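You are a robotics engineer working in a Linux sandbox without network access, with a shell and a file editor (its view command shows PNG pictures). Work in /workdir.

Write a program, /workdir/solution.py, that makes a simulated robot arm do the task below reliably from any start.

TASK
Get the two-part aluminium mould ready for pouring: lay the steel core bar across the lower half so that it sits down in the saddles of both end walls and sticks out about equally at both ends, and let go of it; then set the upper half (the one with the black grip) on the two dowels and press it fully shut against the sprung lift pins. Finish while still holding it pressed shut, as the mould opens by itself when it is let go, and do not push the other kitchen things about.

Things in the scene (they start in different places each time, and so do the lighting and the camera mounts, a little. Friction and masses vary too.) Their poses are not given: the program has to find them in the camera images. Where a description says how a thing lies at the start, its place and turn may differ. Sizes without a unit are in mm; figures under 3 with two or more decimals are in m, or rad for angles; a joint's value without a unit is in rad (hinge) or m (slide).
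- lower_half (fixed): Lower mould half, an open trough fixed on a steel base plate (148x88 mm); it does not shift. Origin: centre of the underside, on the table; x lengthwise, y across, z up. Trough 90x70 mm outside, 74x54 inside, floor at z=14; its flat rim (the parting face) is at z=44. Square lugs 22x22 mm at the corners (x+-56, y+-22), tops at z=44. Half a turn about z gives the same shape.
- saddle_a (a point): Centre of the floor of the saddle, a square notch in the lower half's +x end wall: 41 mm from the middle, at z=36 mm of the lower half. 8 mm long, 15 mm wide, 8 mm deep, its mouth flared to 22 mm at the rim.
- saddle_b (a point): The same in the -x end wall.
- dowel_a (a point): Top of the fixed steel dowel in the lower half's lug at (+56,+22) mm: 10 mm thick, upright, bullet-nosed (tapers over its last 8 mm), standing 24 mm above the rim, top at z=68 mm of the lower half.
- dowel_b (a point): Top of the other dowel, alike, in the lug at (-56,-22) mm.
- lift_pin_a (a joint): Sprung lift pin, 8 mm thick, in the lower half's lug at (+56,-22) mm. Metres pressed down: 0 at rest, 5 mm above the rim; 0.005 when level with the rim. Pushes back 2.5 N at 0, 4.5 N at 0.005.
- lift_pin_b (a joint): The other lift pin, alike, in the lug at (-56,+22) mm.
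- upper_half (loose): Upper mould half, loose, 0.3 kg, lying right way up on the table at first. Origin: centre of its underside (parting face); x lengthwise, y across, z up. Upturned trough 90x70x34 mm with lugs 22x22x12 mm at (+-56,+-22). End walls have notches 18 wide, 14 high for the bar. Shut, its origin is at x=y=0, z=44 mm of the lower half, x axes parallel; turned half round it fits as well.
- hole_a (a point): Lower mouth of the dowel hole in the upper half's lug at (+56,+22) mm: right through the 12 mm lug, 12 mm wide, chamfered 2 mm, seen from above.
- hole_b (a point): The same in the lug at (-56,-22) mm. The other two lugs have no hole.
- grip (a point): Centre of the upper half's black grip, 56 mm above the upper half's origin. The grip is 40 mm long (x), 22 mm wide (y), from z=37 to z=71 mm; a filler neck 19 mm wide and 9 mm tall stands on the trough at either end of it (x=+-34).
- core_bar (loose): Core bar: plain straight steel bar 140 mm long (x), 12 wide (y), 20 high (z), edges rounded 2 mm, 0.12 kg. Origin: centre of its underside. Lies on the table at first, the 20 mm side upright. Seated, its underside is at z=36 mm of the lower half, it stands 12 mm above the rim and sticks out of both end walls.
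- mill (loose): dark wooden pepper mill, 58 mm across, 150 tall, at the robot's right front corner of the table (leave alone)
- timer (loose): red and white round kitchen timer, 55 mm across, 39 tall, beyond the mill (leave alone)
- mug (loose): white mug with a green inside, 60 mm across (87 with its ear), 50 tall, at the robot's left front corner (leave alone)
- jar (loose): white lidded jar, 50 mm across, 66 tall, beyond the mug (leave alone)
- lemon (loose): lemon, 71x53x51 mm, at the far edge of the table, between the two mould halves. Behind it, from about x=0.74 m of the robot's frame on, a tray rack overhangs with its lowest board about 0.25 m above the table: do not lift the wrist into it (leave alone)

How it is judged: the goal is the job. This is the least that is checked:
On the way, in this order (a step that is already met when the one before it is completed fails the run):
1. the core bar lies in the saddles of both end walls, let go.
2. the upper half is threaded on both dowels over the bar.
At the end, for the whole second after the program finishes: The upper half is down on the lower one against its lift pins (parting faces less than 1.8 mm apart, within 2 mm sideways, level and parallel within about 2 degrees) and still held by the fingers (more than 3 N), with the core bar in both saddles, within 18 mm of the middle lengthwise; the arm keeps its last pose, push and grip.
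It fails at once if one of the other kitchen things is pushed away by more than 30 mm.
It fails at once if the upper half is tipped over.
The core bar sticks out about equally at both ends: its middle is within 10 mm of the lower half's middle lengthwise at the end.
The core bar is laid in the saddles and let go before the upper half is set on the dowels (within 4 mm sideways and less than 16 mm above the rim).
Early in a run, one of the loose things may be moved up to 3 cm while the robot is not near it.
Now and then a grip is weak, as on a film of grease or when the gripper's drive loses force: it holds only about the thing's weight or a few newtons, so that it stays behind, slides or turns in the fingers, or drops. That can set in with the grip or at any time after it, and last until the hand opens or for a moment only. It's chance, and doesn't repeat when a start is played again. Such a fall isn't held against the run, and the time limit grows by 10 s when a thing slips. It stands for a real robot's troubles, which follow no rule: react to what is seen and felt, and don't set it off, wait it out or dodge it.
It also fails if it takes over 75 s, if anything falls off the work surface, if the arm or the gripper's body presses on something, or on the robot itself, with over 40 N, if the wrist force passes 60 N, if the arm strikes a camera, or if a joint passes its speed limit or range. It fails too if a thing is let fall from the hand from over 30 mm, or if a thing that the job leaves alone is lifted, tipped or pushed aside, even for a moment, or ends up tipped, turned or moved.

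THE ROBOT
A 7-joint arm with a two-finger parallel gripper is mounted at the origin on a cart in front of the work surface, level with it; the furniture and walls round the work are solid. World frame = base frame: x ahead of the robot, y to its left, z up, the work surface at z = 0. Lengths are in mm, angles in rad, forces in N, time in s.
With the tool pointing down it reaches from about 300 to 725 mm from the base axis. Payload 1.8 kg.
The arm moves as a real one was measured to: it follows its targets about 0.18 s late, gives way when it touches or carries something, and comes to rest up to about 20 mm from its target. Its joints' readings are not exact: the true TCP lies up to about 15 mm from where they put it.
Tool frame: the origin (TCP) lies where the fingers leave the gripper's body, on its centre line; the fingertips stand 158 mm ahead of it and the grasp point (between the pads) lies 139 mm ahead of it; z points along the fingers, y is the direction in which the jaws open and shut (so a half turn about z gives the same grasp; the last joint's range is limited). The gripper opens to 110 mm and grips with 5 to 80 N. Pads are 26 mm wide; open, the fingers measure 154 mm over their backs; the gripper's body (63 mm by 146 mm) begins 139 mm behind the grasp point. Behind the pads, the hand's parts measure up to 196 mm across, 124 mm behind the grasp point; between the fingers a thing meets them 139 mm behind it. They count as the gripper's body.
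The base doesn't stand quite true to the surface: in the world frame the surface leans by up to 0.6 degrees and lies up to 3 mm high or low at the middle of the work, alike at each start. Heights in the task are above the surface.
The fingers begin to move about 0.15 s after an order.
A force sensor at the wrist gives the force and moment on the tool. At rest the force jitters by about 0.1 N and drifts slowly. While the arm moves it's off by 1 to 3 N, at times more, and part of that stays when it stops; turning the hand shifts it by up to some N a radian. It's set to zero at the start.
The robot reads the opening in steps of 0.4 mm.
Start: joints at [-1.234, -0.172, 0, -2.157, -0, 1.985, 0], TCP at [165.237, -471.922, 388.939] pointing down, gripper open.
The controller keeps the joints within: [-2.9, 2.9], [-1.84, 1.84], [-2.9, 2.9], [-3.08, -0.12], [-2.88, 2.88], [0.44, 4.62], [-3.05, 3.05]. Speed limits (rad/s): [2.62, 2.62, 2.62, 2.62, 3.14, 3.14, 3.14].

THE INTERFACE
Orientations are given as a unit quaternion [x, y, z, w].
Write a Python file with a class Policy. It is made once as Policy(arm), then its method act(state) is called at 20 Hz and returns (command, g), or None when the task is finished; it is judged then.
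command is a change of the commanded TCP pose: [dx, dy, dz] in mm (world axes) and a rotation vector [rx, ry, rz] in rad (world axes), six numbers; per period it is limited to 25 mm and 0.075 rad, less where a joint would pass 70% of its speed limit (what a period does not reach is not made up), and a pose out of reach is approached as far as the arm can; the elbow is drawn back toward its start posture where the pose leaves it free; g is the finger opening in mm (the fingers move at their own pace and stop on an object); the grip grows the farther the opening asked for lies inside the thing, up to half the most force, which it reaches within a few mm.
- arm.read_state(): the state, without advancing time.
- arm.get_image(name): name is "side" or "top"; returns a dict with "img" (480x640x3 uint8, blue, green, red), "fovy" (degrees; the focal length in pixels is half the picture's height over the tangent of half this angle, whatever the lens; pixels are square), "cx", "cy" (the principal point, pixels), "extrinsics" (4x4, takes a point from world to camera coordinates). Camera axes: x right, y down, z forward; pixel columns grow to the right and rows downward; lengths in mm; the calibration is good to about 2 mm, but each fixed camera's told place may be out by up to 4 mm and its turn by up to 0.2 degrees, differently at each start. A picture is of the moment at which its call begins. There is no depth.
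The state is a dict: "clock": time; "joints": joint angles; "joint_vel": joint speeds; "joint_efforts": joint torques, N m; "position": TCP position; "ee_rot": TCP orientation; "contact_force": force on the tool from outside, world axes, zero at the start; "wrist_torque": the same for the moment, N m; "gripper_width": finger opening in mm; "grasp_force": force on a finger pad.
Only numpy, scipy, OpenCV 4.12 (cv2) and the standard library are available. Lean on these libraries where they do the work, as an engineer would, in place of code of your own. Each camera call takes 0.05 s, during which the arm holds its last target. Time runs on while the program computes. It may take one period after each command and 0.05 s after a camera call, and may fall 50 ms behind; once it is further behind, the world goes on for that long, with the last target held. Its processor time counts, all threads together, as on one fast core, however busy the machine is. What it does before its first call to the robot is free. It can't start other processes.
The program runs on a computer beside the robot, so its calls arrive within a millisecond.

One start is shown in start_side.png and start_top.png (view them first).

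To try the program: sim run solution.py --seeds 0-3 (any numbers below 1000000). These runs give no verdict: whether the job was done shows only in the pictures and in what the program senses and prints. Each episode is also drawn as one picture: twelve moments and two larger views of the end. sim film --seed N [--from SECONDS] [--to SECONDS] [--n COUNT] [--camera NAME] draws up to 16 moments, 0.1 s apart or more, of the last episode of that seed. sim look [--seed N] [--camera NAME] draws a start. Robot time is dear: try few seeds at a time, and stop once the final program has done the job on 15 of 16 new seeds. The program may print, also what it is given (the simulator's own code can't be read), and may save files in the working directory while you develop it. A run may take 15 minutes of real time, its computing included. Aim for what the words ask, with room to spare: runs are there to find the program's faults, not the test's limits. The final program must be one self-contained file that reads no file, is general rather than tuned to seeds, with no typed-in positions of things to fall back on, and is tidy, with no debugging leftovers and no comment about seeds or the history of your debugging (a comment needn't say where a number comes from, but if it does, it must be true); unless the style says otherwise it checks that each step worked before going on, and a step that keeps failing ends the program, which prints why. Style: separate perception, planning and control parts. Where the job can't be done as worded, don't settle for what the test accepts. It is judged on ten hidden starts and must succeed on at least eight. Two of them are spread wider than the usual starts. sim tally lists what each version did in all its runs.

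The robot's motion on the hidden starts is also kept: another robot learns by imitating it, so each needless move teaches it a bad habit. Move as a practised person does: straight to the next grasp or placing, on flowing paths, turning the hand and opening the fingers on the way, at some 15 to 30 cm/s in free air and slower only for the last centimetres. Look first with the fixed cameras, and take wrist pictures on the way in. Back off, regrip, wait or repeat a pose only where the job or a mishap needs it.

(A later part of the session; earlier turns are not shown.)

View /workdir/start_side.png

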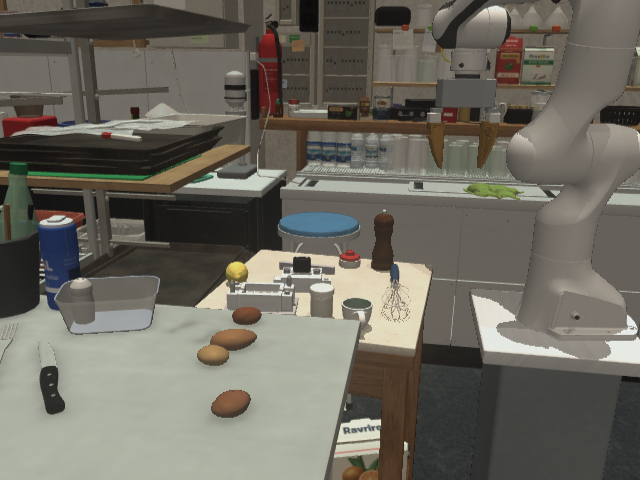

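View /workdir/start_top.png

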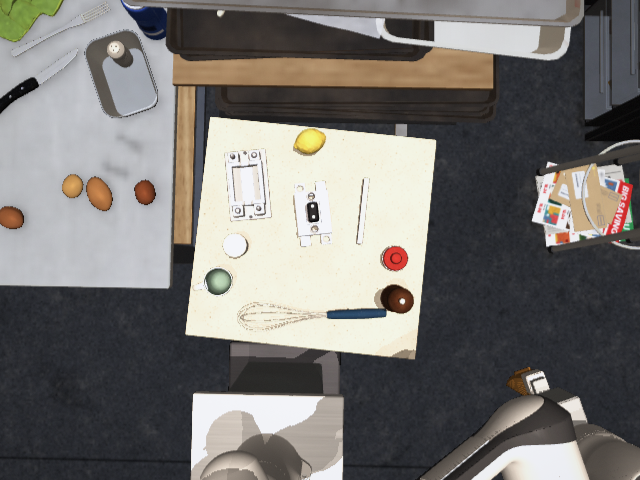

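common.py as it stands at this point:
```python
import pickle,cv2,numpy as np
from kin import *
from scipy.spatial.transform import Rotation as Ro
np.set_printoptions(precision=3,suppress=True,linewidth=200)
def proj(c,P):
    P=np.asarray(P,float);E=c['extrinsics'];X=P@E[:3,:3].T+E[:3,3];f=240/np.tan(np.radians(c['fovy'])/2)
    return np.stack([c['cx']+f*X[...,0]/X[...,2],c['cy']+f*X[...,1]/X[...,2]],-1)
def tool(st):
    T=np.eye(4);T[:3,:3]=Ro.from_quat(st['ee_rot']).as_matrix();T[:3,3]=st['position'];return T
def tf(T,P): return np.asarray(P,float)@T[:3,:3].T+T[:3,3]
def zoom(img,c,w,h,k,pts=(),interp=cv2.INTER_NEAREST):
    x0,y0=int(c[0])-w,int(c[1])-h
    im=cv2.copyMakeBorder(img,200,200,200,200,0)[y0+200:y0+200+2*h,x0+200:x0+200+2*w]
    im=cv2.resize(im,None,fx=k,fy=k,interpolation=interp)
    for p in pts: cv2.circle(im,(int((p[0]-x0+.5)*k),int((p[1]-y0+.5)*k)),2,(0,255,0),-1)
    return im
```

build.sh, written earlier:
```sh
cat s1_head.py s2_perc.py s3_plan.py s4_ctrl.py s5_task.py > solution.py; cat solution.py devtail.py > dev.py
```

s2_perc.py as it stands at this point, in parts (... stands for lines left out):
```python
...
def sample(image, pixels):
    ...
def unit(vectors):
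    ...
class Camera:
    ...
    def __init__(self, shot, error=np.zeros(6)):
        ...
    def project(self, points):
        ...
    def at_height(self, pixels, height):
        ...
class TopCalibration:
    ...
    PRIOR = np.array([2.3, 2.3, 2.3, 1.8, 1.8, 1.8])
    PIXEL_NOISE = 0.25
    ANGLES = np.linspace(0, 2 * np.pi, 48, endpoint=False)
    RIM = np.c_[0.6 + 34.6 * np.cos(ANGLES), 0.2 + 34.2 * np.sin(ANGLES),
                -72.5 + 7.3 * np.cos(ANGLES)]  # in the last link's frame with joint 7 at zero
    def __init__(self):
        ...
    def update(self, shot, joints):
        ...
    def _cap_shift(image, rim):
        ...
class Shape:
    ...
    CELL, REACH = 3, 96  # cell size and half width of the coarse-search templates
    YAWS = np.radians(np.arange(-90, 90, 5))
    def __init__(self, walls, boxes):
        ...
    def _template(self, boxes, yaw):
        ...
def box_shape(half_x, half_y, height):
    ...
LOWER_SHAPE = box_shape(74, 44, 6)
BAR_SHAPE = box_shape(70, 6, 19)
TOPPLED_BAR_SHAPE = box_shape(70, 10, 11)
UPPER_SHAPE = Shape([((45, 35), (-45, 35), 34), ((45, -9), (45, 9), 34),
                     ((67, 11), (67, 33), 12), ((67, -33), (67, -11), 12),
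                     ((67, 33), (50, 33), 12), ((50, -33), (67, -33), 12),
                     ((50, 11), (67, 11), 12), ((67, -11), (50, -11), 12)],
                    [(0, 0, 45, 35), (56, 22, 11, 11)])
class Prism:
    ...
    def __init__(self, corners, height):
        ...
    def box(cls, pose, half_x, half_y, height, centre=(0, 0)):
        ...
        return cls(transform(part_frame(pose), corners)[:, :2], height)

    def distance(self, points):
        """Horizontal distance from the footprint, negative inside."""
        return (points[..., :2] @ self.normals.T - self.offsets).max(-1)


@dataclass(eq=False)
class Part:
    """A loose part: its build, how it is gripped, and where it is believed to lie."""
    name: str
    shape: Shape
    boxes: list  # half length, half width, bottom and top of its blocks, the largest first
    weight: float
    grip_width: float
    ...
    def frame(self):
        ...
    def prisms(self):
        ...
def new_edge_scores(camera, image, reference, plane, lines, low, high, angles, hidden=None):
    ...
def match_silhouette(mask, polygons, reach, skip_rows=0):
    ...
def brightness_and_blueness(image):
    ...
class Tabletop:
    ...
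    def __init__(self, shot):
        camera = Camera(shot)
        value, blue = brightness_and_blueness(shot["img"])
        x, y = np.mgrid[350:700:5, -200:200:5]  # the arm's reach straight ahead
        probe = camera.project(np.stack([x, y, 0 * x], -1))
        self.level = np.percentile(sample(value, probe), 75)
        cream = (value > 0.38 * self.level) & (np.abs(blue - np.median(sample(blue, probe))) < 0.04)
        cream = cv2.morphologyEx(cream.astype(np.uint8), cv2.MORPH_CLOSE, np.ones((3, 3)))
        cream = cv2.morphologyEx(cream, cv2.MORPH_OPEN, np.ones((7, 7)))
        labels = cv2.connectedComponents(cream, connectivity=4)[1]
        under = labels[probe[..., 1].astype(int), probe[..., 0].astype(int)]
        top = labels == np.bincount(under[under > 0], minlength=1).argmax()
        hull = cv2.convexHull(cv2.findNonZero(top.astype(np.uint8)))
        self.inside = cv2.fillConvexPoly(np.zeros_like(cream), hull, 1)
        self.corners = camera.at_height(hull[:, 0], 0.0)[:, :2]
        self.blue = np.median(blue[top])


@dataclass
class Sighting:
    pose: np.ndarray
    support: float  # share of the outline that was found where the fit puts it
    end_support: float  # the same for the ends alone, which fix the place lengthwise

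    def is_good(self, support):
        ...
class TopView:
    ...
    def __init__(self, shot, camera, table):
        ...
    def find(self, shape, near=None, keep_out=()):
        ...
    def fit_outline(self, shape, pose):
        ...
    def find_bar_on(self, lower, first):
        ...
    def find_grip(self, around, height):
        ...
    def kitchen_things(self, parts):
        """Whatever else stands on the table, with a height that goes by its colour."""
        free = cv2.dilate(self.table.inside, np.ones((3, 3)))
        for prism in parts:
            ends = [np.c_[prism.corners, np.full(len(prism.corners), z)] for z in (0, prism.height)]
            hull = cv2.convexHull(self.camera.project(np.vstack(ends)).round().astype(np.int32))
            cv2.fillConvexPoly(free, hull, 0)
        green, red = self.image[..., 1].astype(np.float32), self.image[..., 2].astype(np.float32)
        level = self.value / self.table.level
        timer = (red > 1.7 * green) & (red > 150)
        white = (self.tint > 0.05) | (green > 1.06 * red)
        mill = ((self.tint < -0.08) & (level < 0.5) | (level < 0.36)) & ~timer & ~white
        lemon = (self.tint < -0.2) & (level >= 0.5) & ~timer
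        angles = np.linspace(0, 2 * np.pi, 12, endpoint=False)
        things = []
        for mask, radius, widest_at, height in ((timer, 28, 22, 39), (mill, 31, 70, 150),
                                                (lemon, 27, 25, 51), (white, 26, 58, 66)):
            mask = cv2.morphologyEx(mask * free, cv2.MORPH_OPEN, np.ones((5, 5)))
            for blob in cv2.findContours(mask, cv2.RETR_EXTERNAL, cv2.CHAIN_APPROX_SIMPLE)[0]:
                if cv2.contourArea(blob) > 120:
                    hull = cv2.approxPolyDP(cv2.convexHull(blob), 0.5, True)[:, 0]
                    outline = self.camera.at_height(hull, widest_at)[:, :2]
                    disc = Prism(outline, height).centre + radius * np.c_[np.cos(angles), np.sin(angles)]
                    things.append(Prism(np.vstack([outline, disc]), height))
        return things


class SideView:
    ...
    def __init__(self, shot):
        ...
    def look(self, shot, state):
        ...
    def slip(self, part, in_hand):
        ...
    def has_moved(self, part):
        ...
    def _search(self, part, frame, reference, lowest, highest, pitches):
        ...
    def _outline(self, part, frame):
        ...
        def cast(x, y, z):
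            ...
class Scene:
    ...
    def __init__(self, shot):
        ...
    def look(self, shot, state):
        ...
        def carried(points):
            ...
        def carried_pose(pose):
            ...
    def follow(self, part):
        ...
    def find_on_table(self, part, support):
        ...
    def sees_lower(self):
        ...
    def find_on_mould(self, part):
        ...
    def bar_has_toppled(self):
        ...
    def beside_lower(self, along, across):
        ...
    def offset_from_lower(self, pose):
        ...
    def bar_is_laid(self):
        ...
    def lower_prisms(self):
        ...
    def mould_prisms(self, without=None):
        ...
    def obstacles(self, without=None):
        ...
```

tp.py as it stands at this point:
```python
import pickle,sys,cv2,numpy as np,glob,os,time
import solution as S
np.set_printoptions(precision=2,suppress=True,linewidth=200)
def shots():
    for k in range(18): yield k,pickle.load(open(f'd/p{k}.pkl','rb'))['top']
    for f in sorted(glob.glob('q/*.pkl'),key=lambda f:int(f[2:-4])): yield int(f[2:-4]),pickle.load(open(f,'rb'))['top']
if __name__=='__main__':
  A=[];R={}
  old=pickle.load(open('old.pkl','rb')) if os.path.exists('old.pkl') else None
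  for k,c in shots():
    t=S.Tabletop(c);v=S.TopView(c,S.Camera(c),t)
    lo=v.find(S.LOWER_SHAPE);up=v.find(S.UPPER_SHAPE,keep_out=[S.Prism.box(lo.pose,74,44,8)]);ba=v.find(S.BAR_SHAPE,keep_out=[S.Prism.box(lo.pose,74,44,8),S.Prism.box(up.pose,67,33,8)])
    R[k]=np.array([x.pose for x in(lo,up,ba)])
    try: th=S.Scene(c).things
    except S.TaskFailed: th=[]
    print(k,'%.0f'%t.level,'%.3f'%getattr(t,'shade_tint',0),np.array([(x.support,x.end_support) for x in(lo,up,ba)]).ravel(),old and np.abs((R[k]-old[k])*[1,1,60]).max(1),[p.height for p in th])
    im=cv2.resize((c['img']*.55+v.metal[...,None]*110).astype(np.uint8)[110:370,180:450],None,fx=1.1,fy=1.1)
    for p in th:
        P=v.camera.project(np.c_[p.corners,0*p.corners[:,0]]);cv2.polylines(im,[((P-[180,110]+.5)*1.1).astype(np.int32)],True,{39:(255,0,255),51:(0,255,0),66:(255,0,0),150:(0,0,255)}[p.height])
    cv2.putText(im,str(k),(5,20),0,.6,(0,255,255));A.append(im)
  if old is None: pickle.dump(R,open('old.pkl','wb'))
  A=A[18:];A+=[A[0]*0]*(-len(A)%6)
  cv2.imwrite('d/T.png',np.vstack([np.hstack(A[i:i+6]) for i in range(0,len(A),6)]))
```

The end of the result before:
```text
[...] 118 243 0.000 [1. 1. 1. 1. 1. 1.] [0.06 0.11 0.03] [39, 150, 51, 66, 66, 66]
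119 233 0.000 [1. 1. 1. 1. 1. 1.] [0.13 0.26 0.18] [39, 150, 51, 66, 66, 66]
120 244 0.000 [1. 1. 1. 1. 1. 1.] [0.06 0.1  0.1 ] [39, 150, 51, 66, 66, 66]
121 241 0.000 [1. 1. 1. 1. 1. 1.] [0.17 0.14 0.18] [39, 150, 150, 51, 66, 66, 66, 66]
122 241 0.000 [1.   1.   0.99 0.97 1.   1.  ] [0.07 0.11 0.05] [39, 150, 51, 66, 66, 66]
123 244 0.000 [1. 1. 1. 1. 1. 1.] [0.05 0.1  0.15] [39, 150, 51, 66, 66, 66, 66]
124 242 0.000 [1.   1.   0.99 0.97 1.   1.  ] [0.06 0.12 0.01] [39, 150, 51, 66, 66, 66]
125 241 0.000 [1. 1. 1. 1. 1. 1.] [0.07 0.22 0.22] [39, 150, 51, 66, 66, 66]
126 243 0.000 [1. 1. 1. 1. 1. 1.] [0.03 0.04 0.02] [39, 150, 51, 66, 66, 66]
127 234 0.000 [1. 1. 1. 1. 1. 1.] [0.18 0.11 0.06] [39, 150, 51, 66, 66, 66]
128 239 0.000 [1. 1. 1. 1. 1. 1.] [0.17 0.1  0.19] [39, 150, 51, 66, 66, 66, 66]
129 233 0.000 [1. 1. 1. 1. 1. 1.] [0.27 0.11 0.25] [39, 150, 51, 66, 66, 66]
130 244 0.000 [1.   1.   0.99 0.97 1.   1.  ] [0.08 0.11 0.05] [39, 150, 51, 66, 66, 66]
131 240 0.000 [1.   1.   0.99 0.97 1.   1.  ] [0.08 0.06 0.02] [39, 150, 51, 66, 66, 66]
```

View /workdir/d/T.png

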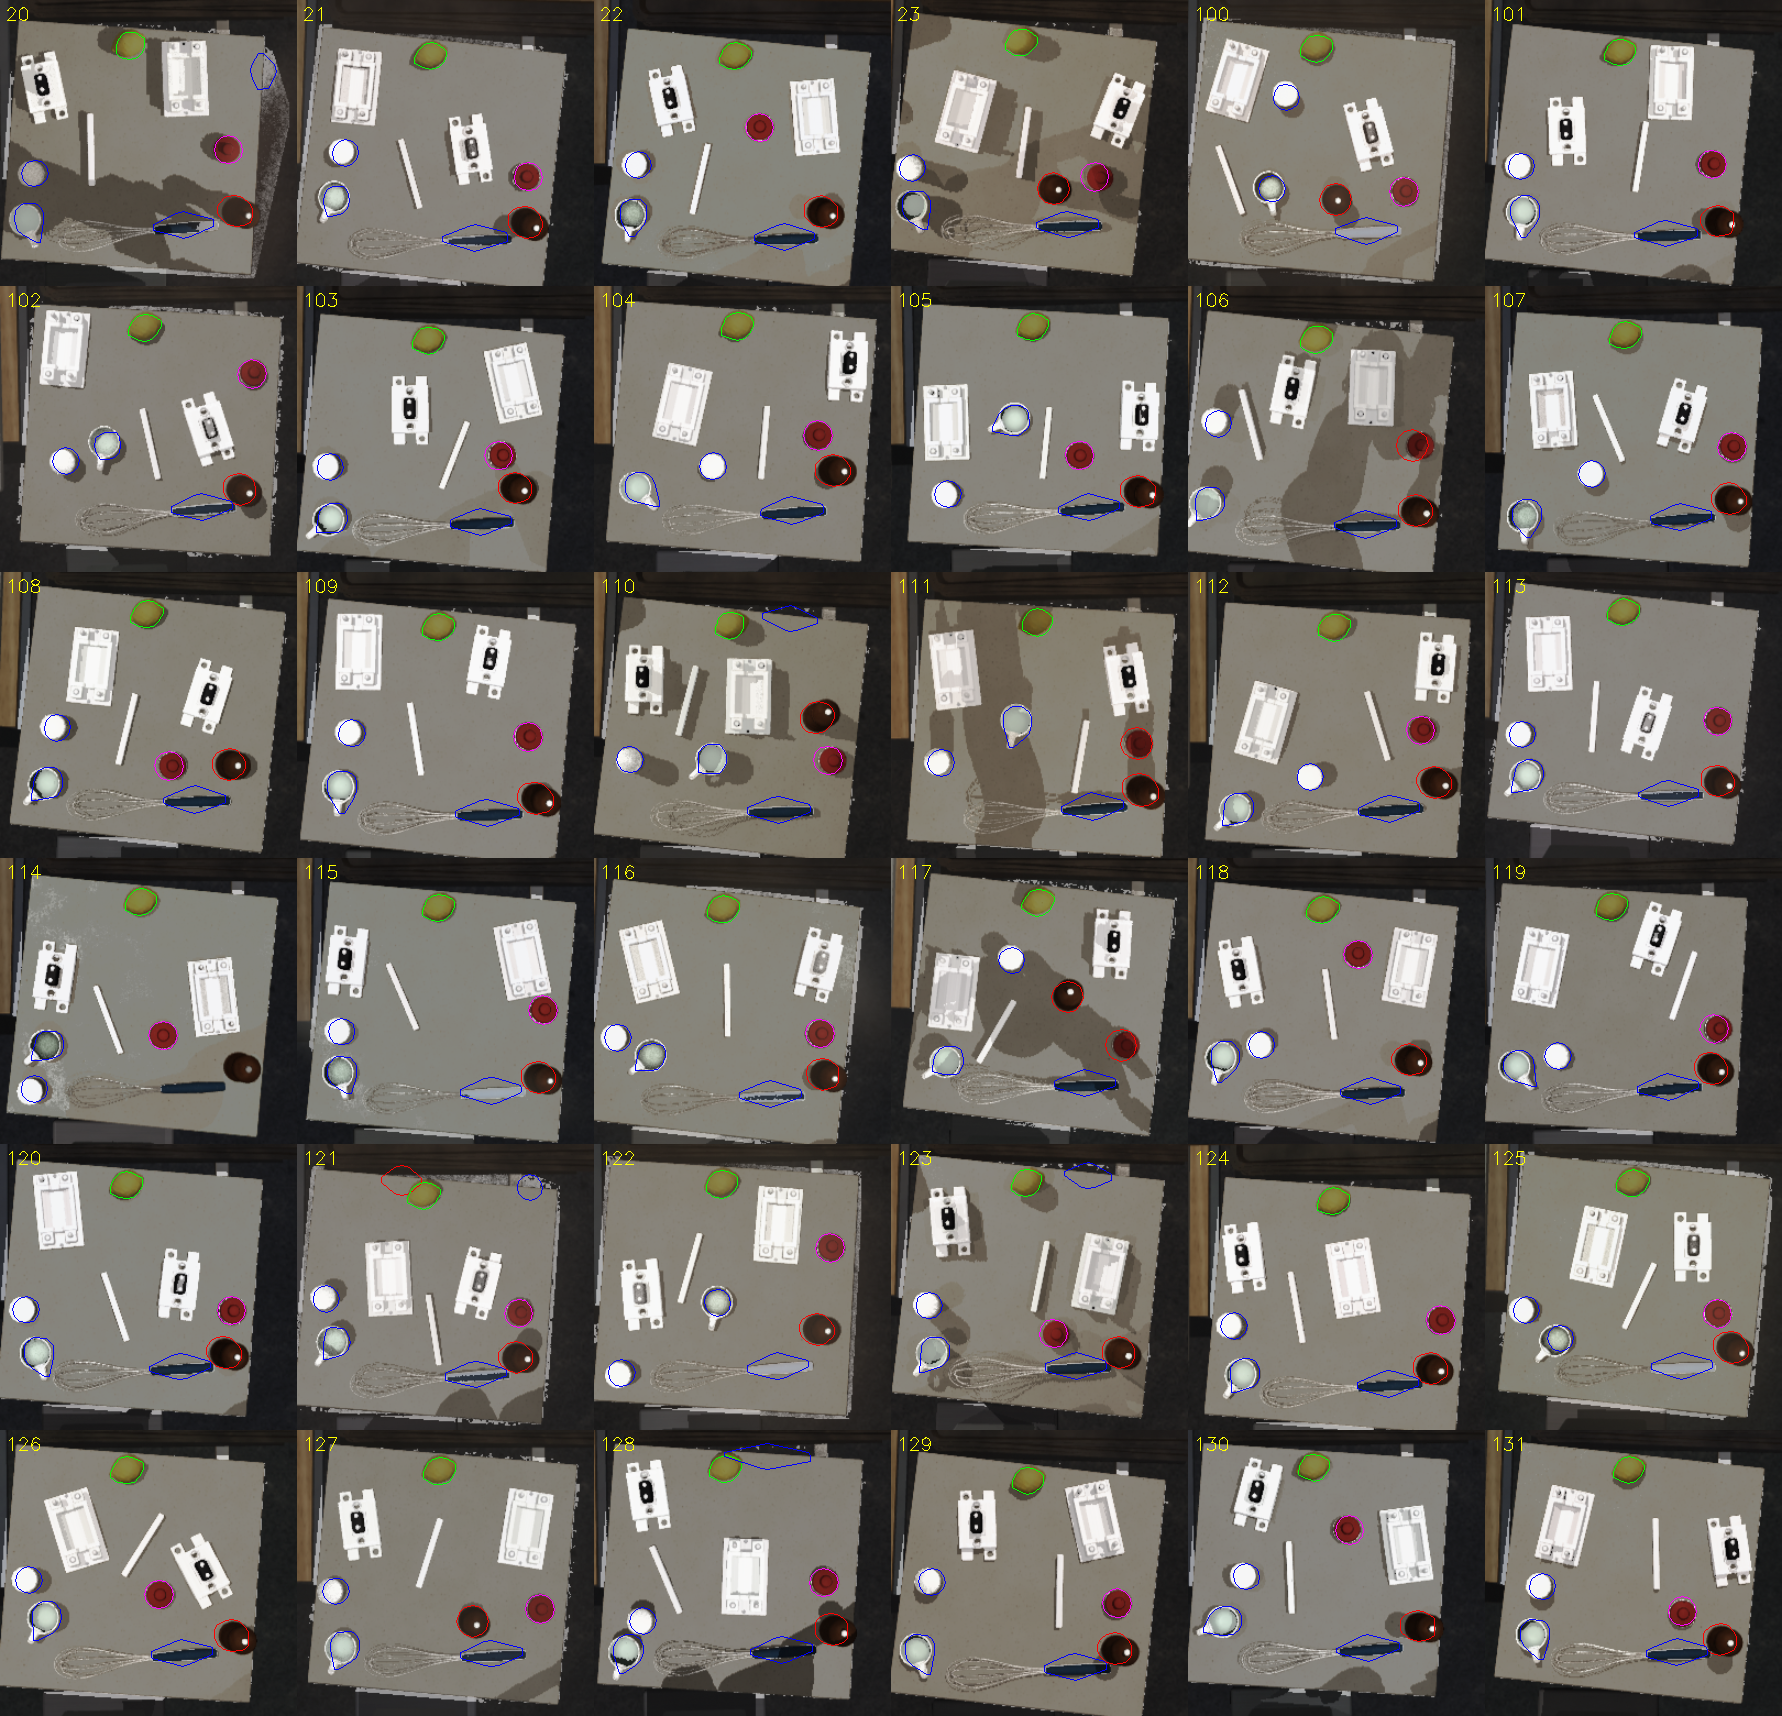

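```bash
cd /workdir && python3 - <<'E'
s=open('s2_perc.py').read()
a=s.index("        cream = (value > 0.38"); b=s.index("@dataclass\nclass Sighting")
s=s[:a]+'''        tint = blue - np.median(sample(blue, probe))
        cream = (value > 0.48 * self.level) & (tint > -0.09) & (tint < 0.05)
        cream = cv2.morphologyEx(cv2.medianBlur(cream.astype(np.uint8), 3), cv2.MORPH_OPEN, np.ones((15, 15)))
        labels = cv2.connectedComponents(cream, connectivity=4)[1]
        under = labels[probe[..., 1].astype(int), probe[..., 0].astype(int)]
        top = np.isin(labels, under[under > 0])
        hull = camera.at_height(cv2.convexHull(cv2.findNonZero(top.astype(np.uint8)))[:, 0], 0.0)
        self.corners = cv2.boxPoints(cv2.minAreaRect(hull[:, :2].astype(np.float32))).astype(float)
        outline = camera.project(np.c_[self.corners, np.zeros(4)]).round().astype(np.int32)
        self.inside = cv2.fillConvexPoly(np.zeros_like(cream), outline, 1)
        self.blue = np.median(blue[top])


'''+s[b:]
s=s.replace("timer = (red > 1.7 * green) & (red > 150)","timer = (red > 1.7 * green) & (red > 150) | (red > 2.6 * green) & (red > 95)")
s=s.replace("free = cv2.dilate(self.table.inside, np.ones((3, 3)))","free = self.table.inside.copy()")
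open('s2_perc.py','w').write(s)
s=open('tp.py').read()
s=s.replace("[p.height for p in th])","[p.height for p in th],np.array(sorted(cv2.minAreaRect(t.corners.astype('f'))[1])).round(),t.corners.mean(0).round())")
open('tp.py','w').write(s)
E
sh build.sh; OMP_NUM_THREADS=1 python3 tp.py
```

View /workdir/d/T.png

```text
0 243 0.000 [1. 1. 1. 1. 1. 1.] [0.03 0.11 0.02] [39, 150, 51, 66, 66, 66] [473. 489.] [489. -84.]
1 240 0.000 [1. 1. 1. 1. 1. 1.] [0.08 0.31 0.47] [39, 150, 51, 66, 66, 66] [470. 488.] [482. -80.]
2 241 0.000 [1. 1. 1. 1. 1. 1.] [0.09 0.04 0.02] [39, 150, 51, 66, 66, 66] [471. 489.] [488. -84.]
3 244 0.000 [1.   1.   0.99 1.   1.   1.  ] [0.06 0.27 0.04] [39, 150, 51, 66, 66, 66] [471. 489.] [485. -89.]
4 245 0.000 [1. 1. 1. 1. 1. 1.] [0.05 0.04 0.11] [39, 150, 51, 66, 66, 66] [469. 488.] [480. -84.]
5 243 0.000 [1.   1.   0.97 0.97 1.   1.  ] [0.07 0.11 0.15] [39, 150, 51, 66, 66, 66] [469. 488.] [484. -85.]
6 244 0.000 [1. 1. 1. 1. 1. 1.] [0.24 0.34 0.37] [39, 150, 51, 66, 66, 66] [472. 490.] [486. -87.]
7 244 0.000 [1. 1. 1. 1. 1. 1.] [0.04 0.04 0.02] [39, 150, 51, 66, 66, 66] [470. 489.] [487. -84.]
8 241 0.000 [1.   1.   0.99 0.95 1.   1.  ] [0.08 0.09 0.22] [39, 150, 51, 66, 66, 66] [471. 489.] [484. -85.]
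9 242 0.000 [1.   1.   0.96 0.9  1.   1.  ] [0.1  0.06 0.1 ] [39, 150, 51, 66, 66, 66] [470. 489.] [490. -83.]
10 241 0.000 [1. 1. 1. 1. 1. 1.] [0.13 0.33 0.15] [39, 150, 51, 66, 66, 66] [470. 489.] [485. -83.]
11 244 0.000 [1. 1. 1. 1. 1. 1.] [0.32 0.16 0.06] [39, 150, 51, 66, 66, 66] [472. 488.] [480. -86.]
12 244 0.000 [1.   1.   0.99 0.95 1.   1.  ] [0.02 0.05 0.03] [39, 150, 51, 66, 66, 66] [470. 488.] [485. -82.]
13 243 0.000 [1.   1.   0.99 0.97 1.   1.  ] [0.05 0.05 0.02] [39, 150, 51, 66, 66, 66] [471. 489.] [487. -84.]
14 240 0.000 [1.   1.   0.99 0.97 1.   1.  ] [0.19 0.08 0.14] [39, 150, 51, 66, 66, 66] [472. 489.] [483. -81.]
15 244 0.000 [1. 1. 1. 1. 1. 1.] [0.09 0.18 0.12] [39, 150, 51, 66, 66, 66] [471. 489.] [483. -82.]
16 235 0.000 [1.   1.   0.99 0.95 1.   1.  ] [0.04 0.3  0.16] [39, 150, 51, 66, 66, 66] [470. 489.] [481. -83.]
17 244 0.000 [1.   1.   0.99 0.95 1.   1.  ] [0.04 0.06 0.04] [39, 150, 51, 66, 66, 66] [471. 489.] [483. -88.]
20 234 0.000 [1. 1. 1. 1. 1. 1.] [0.55 0.03 0.55] [39, 150, 51, 66, 66, 66] [473. 491.] [484. -91.]
21 243 0.000 [1. 1. 1. 1. 1. 1.] [0.07 0.09 0.05] [39, 150, 51, 66, 66, 66] [472. 490.] [488. -80.]
22 244 0.000 [1. 1. 1. 1. 1. 1.] [0.05 0.04 0.02] [39, 150, 51, 66, 66, 66] [471. 489.] [484. -86.]
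23 236 0.000 [1. 1. 1. 1. 1. 1.] [0.14 0.29 0.55] [39, 150, 51, 66, 66, 66] [472. 489.] [487. -87.]
100 242 0.000 [1.   1.   0.99 0.97 1.   1.  ] [0.03 0.25 0.2 ] [39, 150, 51, 66, 66, 66] [470. 489.] [483. -91.]
101 243 0.000 [1. 1. 1. 1. 1. 1.] [0.06 0.12 0.05] [39, 150, 51, 66, 66, 66] [470. 488.] [486. -85.]
102 239 0.000 [1. 1. 1. 1. 1. 1.] [0.3  0.22 0.23] [39, 150, 51, 66, 66, 66] [472. 490.] [490. -82.]
103 245 0.000 [1. 1. 1. 1. 1. 1.] [0.02 0.11 0.04] [39, 150, 51, 66, 66, 66] [470. 488.] [485. -76.]
104 239 0.000 [1. 1. 1. 1. 1. 1.] [0.07 0.11 0.12] [39, 150, 51, 66, 66, 66] [469. 488.] [480. -85.]
105 244 0.000 [1. 1. 1. 1. 1. 1.] [0.03 0.08 0.02] [39, 150, 51, 66, 66, 66] [470. 488.] [488. -78.]
106 241 0.000 [1. 1. 1. 1. 1. 1.] [0.23 0.53 0.13] [39, 150, 51, 66, 66, 66] [472. 488.] [484. -87.]
107 242 0.000 [1. 1. 1. 1. 1. 1.] [0.14 0.06 0.02] [39, 150, 51, 66, 66, 66] [470. 488.] [486. -88.]
108 239 0.000 [1. 1. 1. 1. 1. 1.] [0.1  0.22 0.08] [39, 150, 51, 66, 66, 66] [470. 489.] [485. -88.]
109 244 0.000 [1. 1. 1. 1. 1. 1.] [0.03 0.09 0.06] [39, 150, 51, 66, 66, 66] [470. 489.] [482. -91.]
110 235 0.000 [1.   1.   0.99 0.97 1.   1.  ] [0.66 0.12 0.13] [39, 150, 51, 66, 66, 66] [473. 489.] [479. -86.]
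111 236 0.000 [1.   1.   0.99 0.97 1.   1.  ] [  0.29   0.16 297.59] [39, 150, 51, 66, 66, 66] [470. 489.] [484. -88.]
112 237 0.000 [1. 1. 1. 1. 1. 1.] [0.13 0.08 0.1 ] [39, 150, 51, 66, 66, 66] [471. 489.] [486. -81.]
113 244 0.000 [1. 1. 1. 1. 1. 1.] [0.05 0.05 0.05] [39, 150, 51, 66, 66, 66] [470. 488.] [489. -83.]
114 245 0.000 [1.   1.   0.96 0.95 1.   1.  ] [0.35 0.26 0.09] [39, 150, 51, 66, 66, 66] [471. 489.] [478. -88.]
115 244 0.000 [1.   1.   0.99 0.97 1.   1.  ] [0.09 0.09 0.29] [39, 150, 51, 66, 66, 66] [471. 489.] [483. -86.]
116 243 0.000 [1. 1. 1. 1. 1. 1.] [0.09 0.11 0.13] [39, 150, 51, 66, 66, 66] [470. 488.] [483. -83.]
117 236 0.000 [1. 1. 1. 1. 1. 1.] [  0.15 327.18   0.15] [39, 150, 51, 66, 66, 66] [472. 490.] [482. -83.]
118 243 0.000 [1. 1. 1. 1. 1. 1.] [0.06 0.11 0.03] [39, 150, 51, 66, 66, 66] [470. 489.] [481. -84.]
119 233 0.000 [1. 1. 1. 1. 1. 1.] [0.13 0.26 0.18] [39, 150, 51, 66, 66, 66] [471. 489.] [486. -81.]
120 244 0.000 [1. 1. 1. 1. 1. 1.] [0.06 0.1  0.1 ] [39, 150, 51, 66, 66, 66] [470. 488.] [484. -90.]
121 241 0.000 [1. 1. 1. 1. 1. 1.] [0.17 0.14 0.18] [39, 150, 51, 66, 66, 66] [473. 489.] [483. -89.]
122 241 0.000 [1.   1.   0.99 0.97 1.   1.  ] [0.07 0.11 0.05] [39, 150, 51, 66, 66, 66] [471. 489.] [480. -86.]
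123 244 0.000 [1. 1. 1. 1. 1. 1.] [0.05 0.1  0.15] [39, 150, 51, 66, 66, 66] [473. 489.] [489. -81.]
124 242 0.000 [1.   1.   0.99 0.97 1.   1.  ] [0.06 0.12 0.01] [39, 150, 51, 66, 66, 66] [470. 488.] [490. -85.]
125 241 0.000 [1. 1. 1. 1. 1. 1.] [0.07 0.22 0.22] [39, 150, 51, 66, 66, 66] [472. 490.] [481. -86.]
126 243 0.000 [1. 1. 1. 1. 1. 1.] [0.03 0.04 0.02] [39, 150, 51, 66, 66, 66] [470. 489.] [486. -87.]
127 234 0.000 [1. 1. 1. 1. 1. 1.] [0.18 0.11 0.06] [39, 150, 51, 66, 66, 66] [471. 490.] [485. -83.]
128 239 0.000 [1. 1. 1. 1. 1. 1.] [0.17 0.1  0.19] [39, 150, 51, 66, 66, 66] [471. 489.] [483. -85.]
129 233 0.000 [1. 1. 1. 1. 1. 1.] [0.27 0.11 0.25] [39, 150, 51, 66, 66, 66] [471. 490.] [483. -86.]
130 244 0.000 [1.   1.   0.99 0.97 1.   1.  ] [0.08 0.11 0.05] [39, 150, 51, 66, 66, 66] [470. 488.] [485. -81.]
131 240 0.000 [1.   1.   0.99 0.97 1.   1.  ] [0.08 0.06 0.02] [39, 150, 51, 66, 66, 66] [470. 489.] [484. -86.]
```

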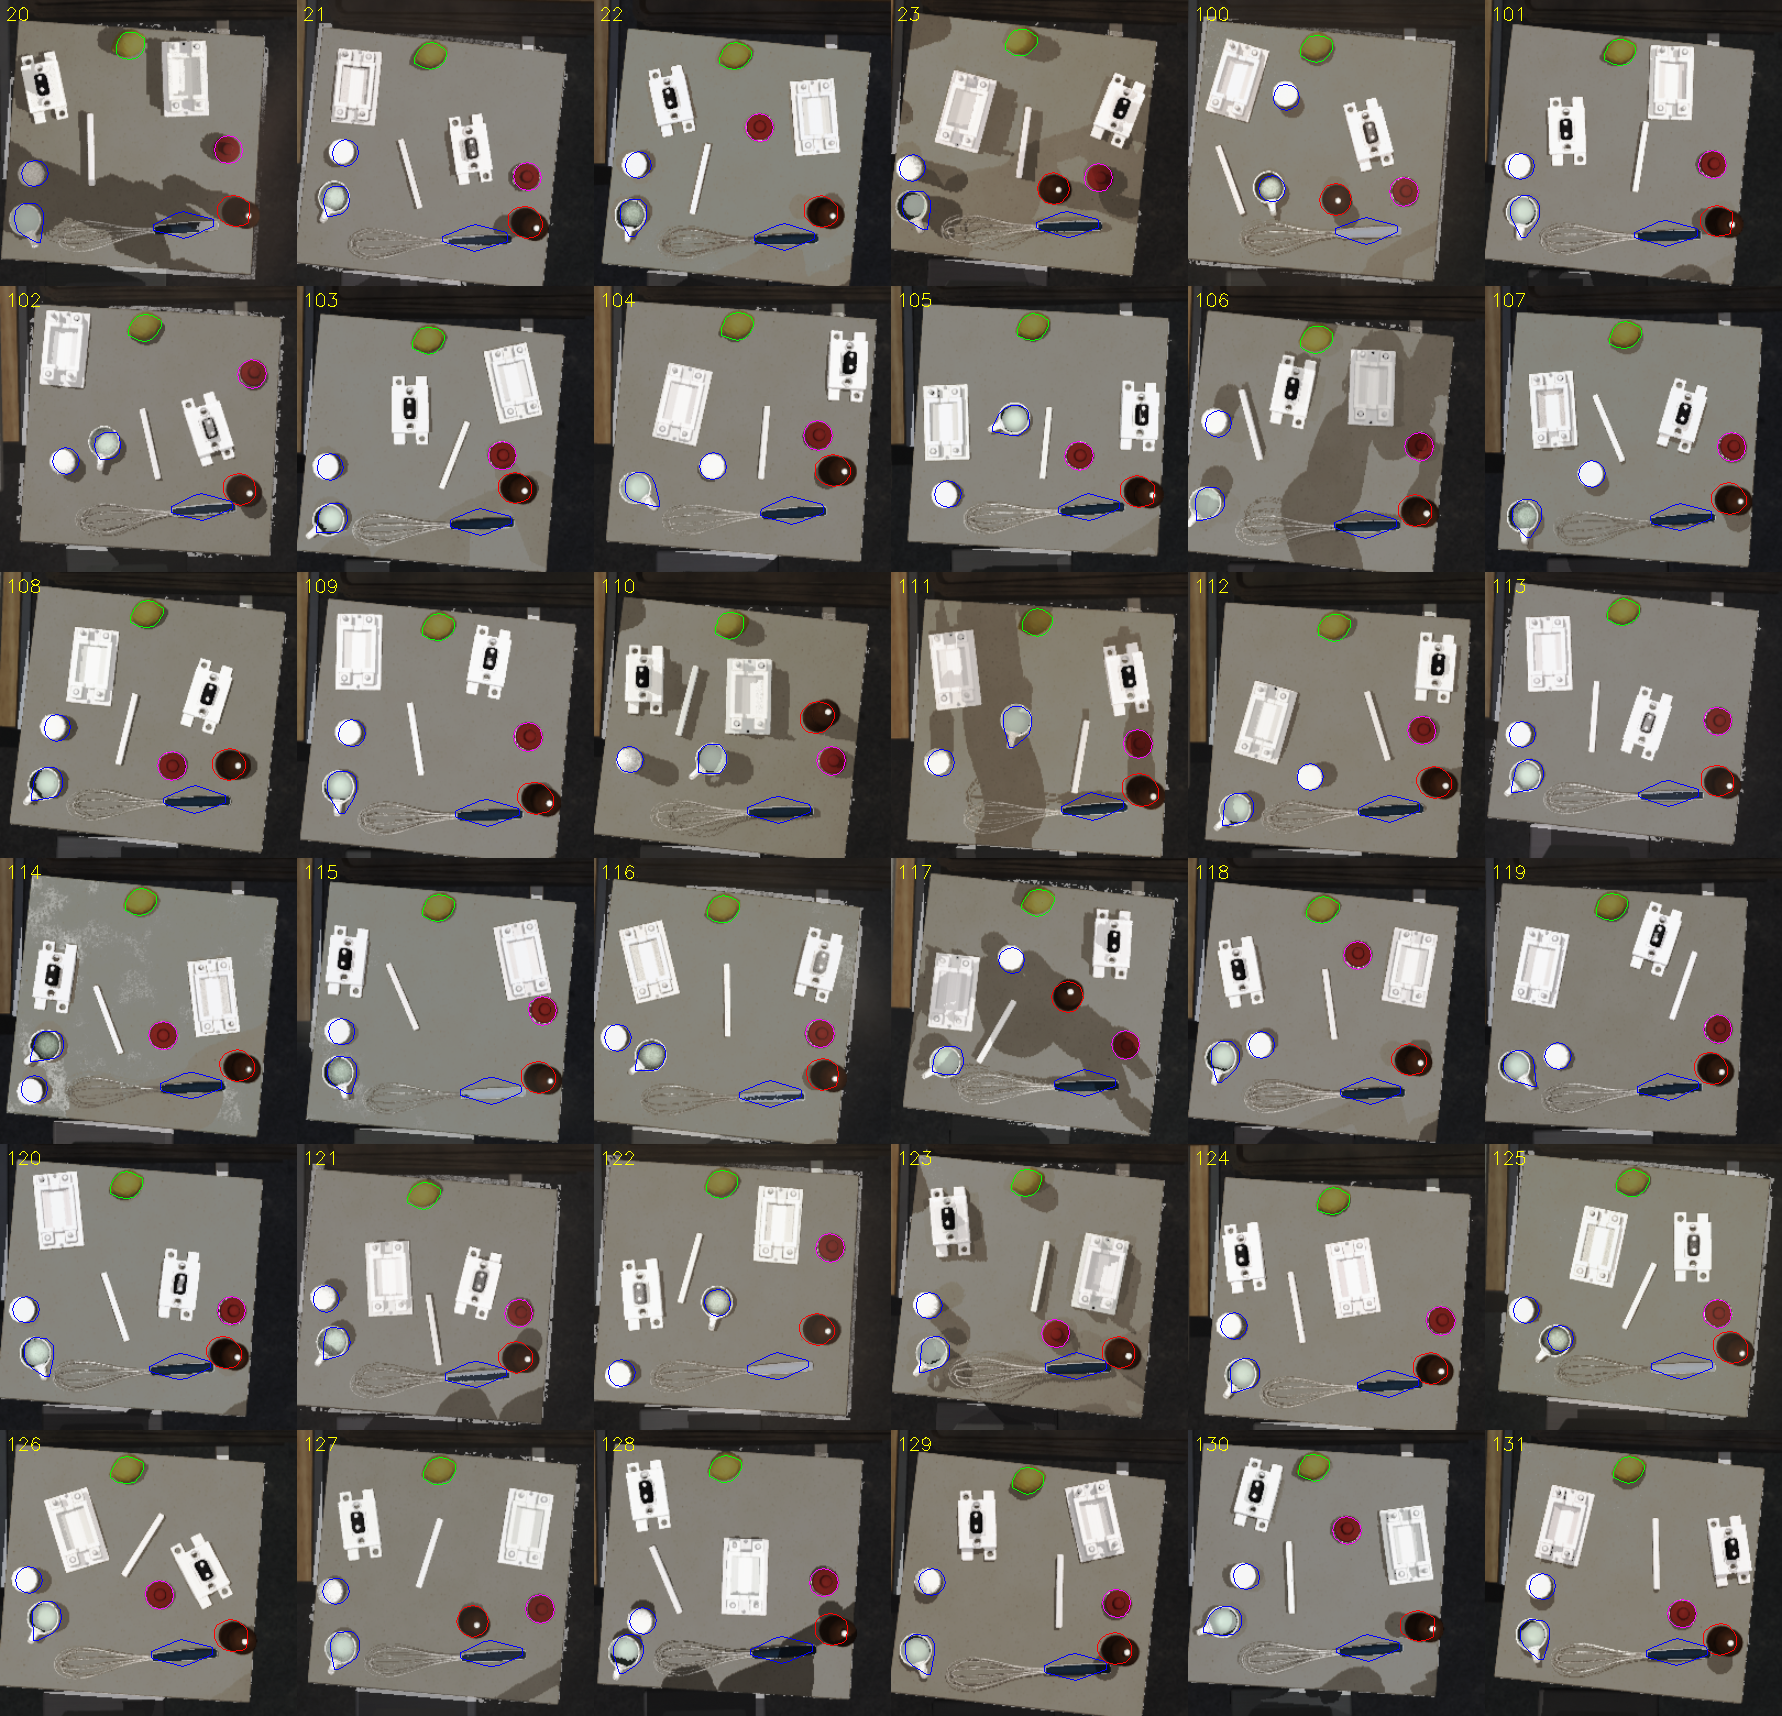

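```bash
cd /workdir && cat > tm.py <<'E'
from tp import *
from common import zoom
A=[]
for k,c in shots():
    if k not in (102,122,107,125,117,23,114,100,110,121,103,119,20,128): continue
    sc=S.Scene(c);v=sc.first
    g=c['img'].astype(float);gm=cv2.blur(((g[...,1]>1.08*g[...,2])&(g[...,1]>1.03*g[...,0]))*sc.table.inside*1.,(15,15));p=cv2.minMaxLoc(gm)[3]
    a=zoom(c['img'],p,30,30,4);b=zoom(cv2.applyColorMap((v.tint*1000+100).clip(0,255).astype(np.uint8),cv2.COLORMAP_JET),p,30,30,4)
    for t in sc.things:
        P=v.camera.project(np.c_[t.corners,45+0*t.corners[:,0]]);cv2.polylines(a,[((P-p+30.5)*4).astype(np.int32)],True,(255,0,0))
    cv2.putText(a,str(k),(5,20),0,.6,(0,0,255));A.append(np.vstack([a,b]))
cv2.imwrite('d/T.png',np.vstack([np.hstack(A[i:i+7]) for i in range(0,len(A),7)]))
E
python3 tm.py
```

View /workdir/d/T.png

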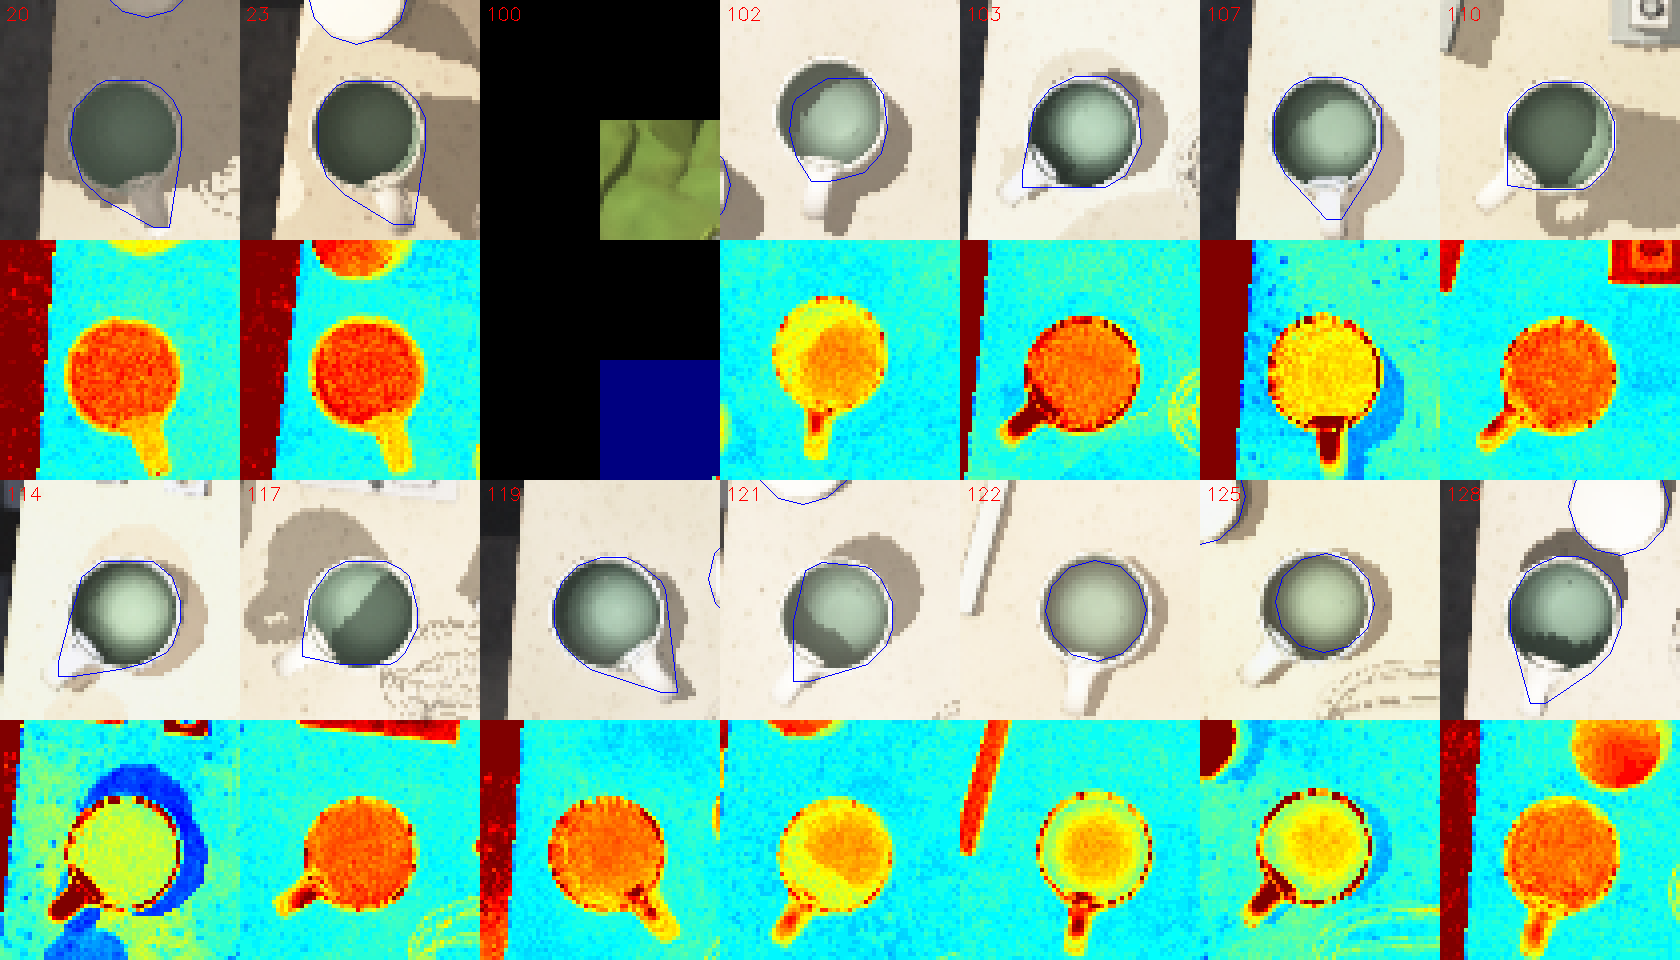

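```bash
cd /workdir && sed -i 's/white = (self.tint > 0.05) | (green > 1.06 \* red)/white = (cv2.blur(self.tint.clip(-0.1, 0.15), (3, 3)) > 0.036) | (green > 1.06 * red)/' s2_perc.py && sh build.sh && python3 tm.py && cp d/T.png d/S.png && OMP_NUM_THREADS=1 python3 tp.py | grep -v "\[39, 150, 51, 66, 66, 66\]"
```

View /workdir/d/S.png

```text
14 240 0.000 [1.   1.   0.99 0.97 1.   1.  ] [0.19 0.08 0.14] [39, 150, 51, 66, 66] [472. 489.] [483. -81.]
```

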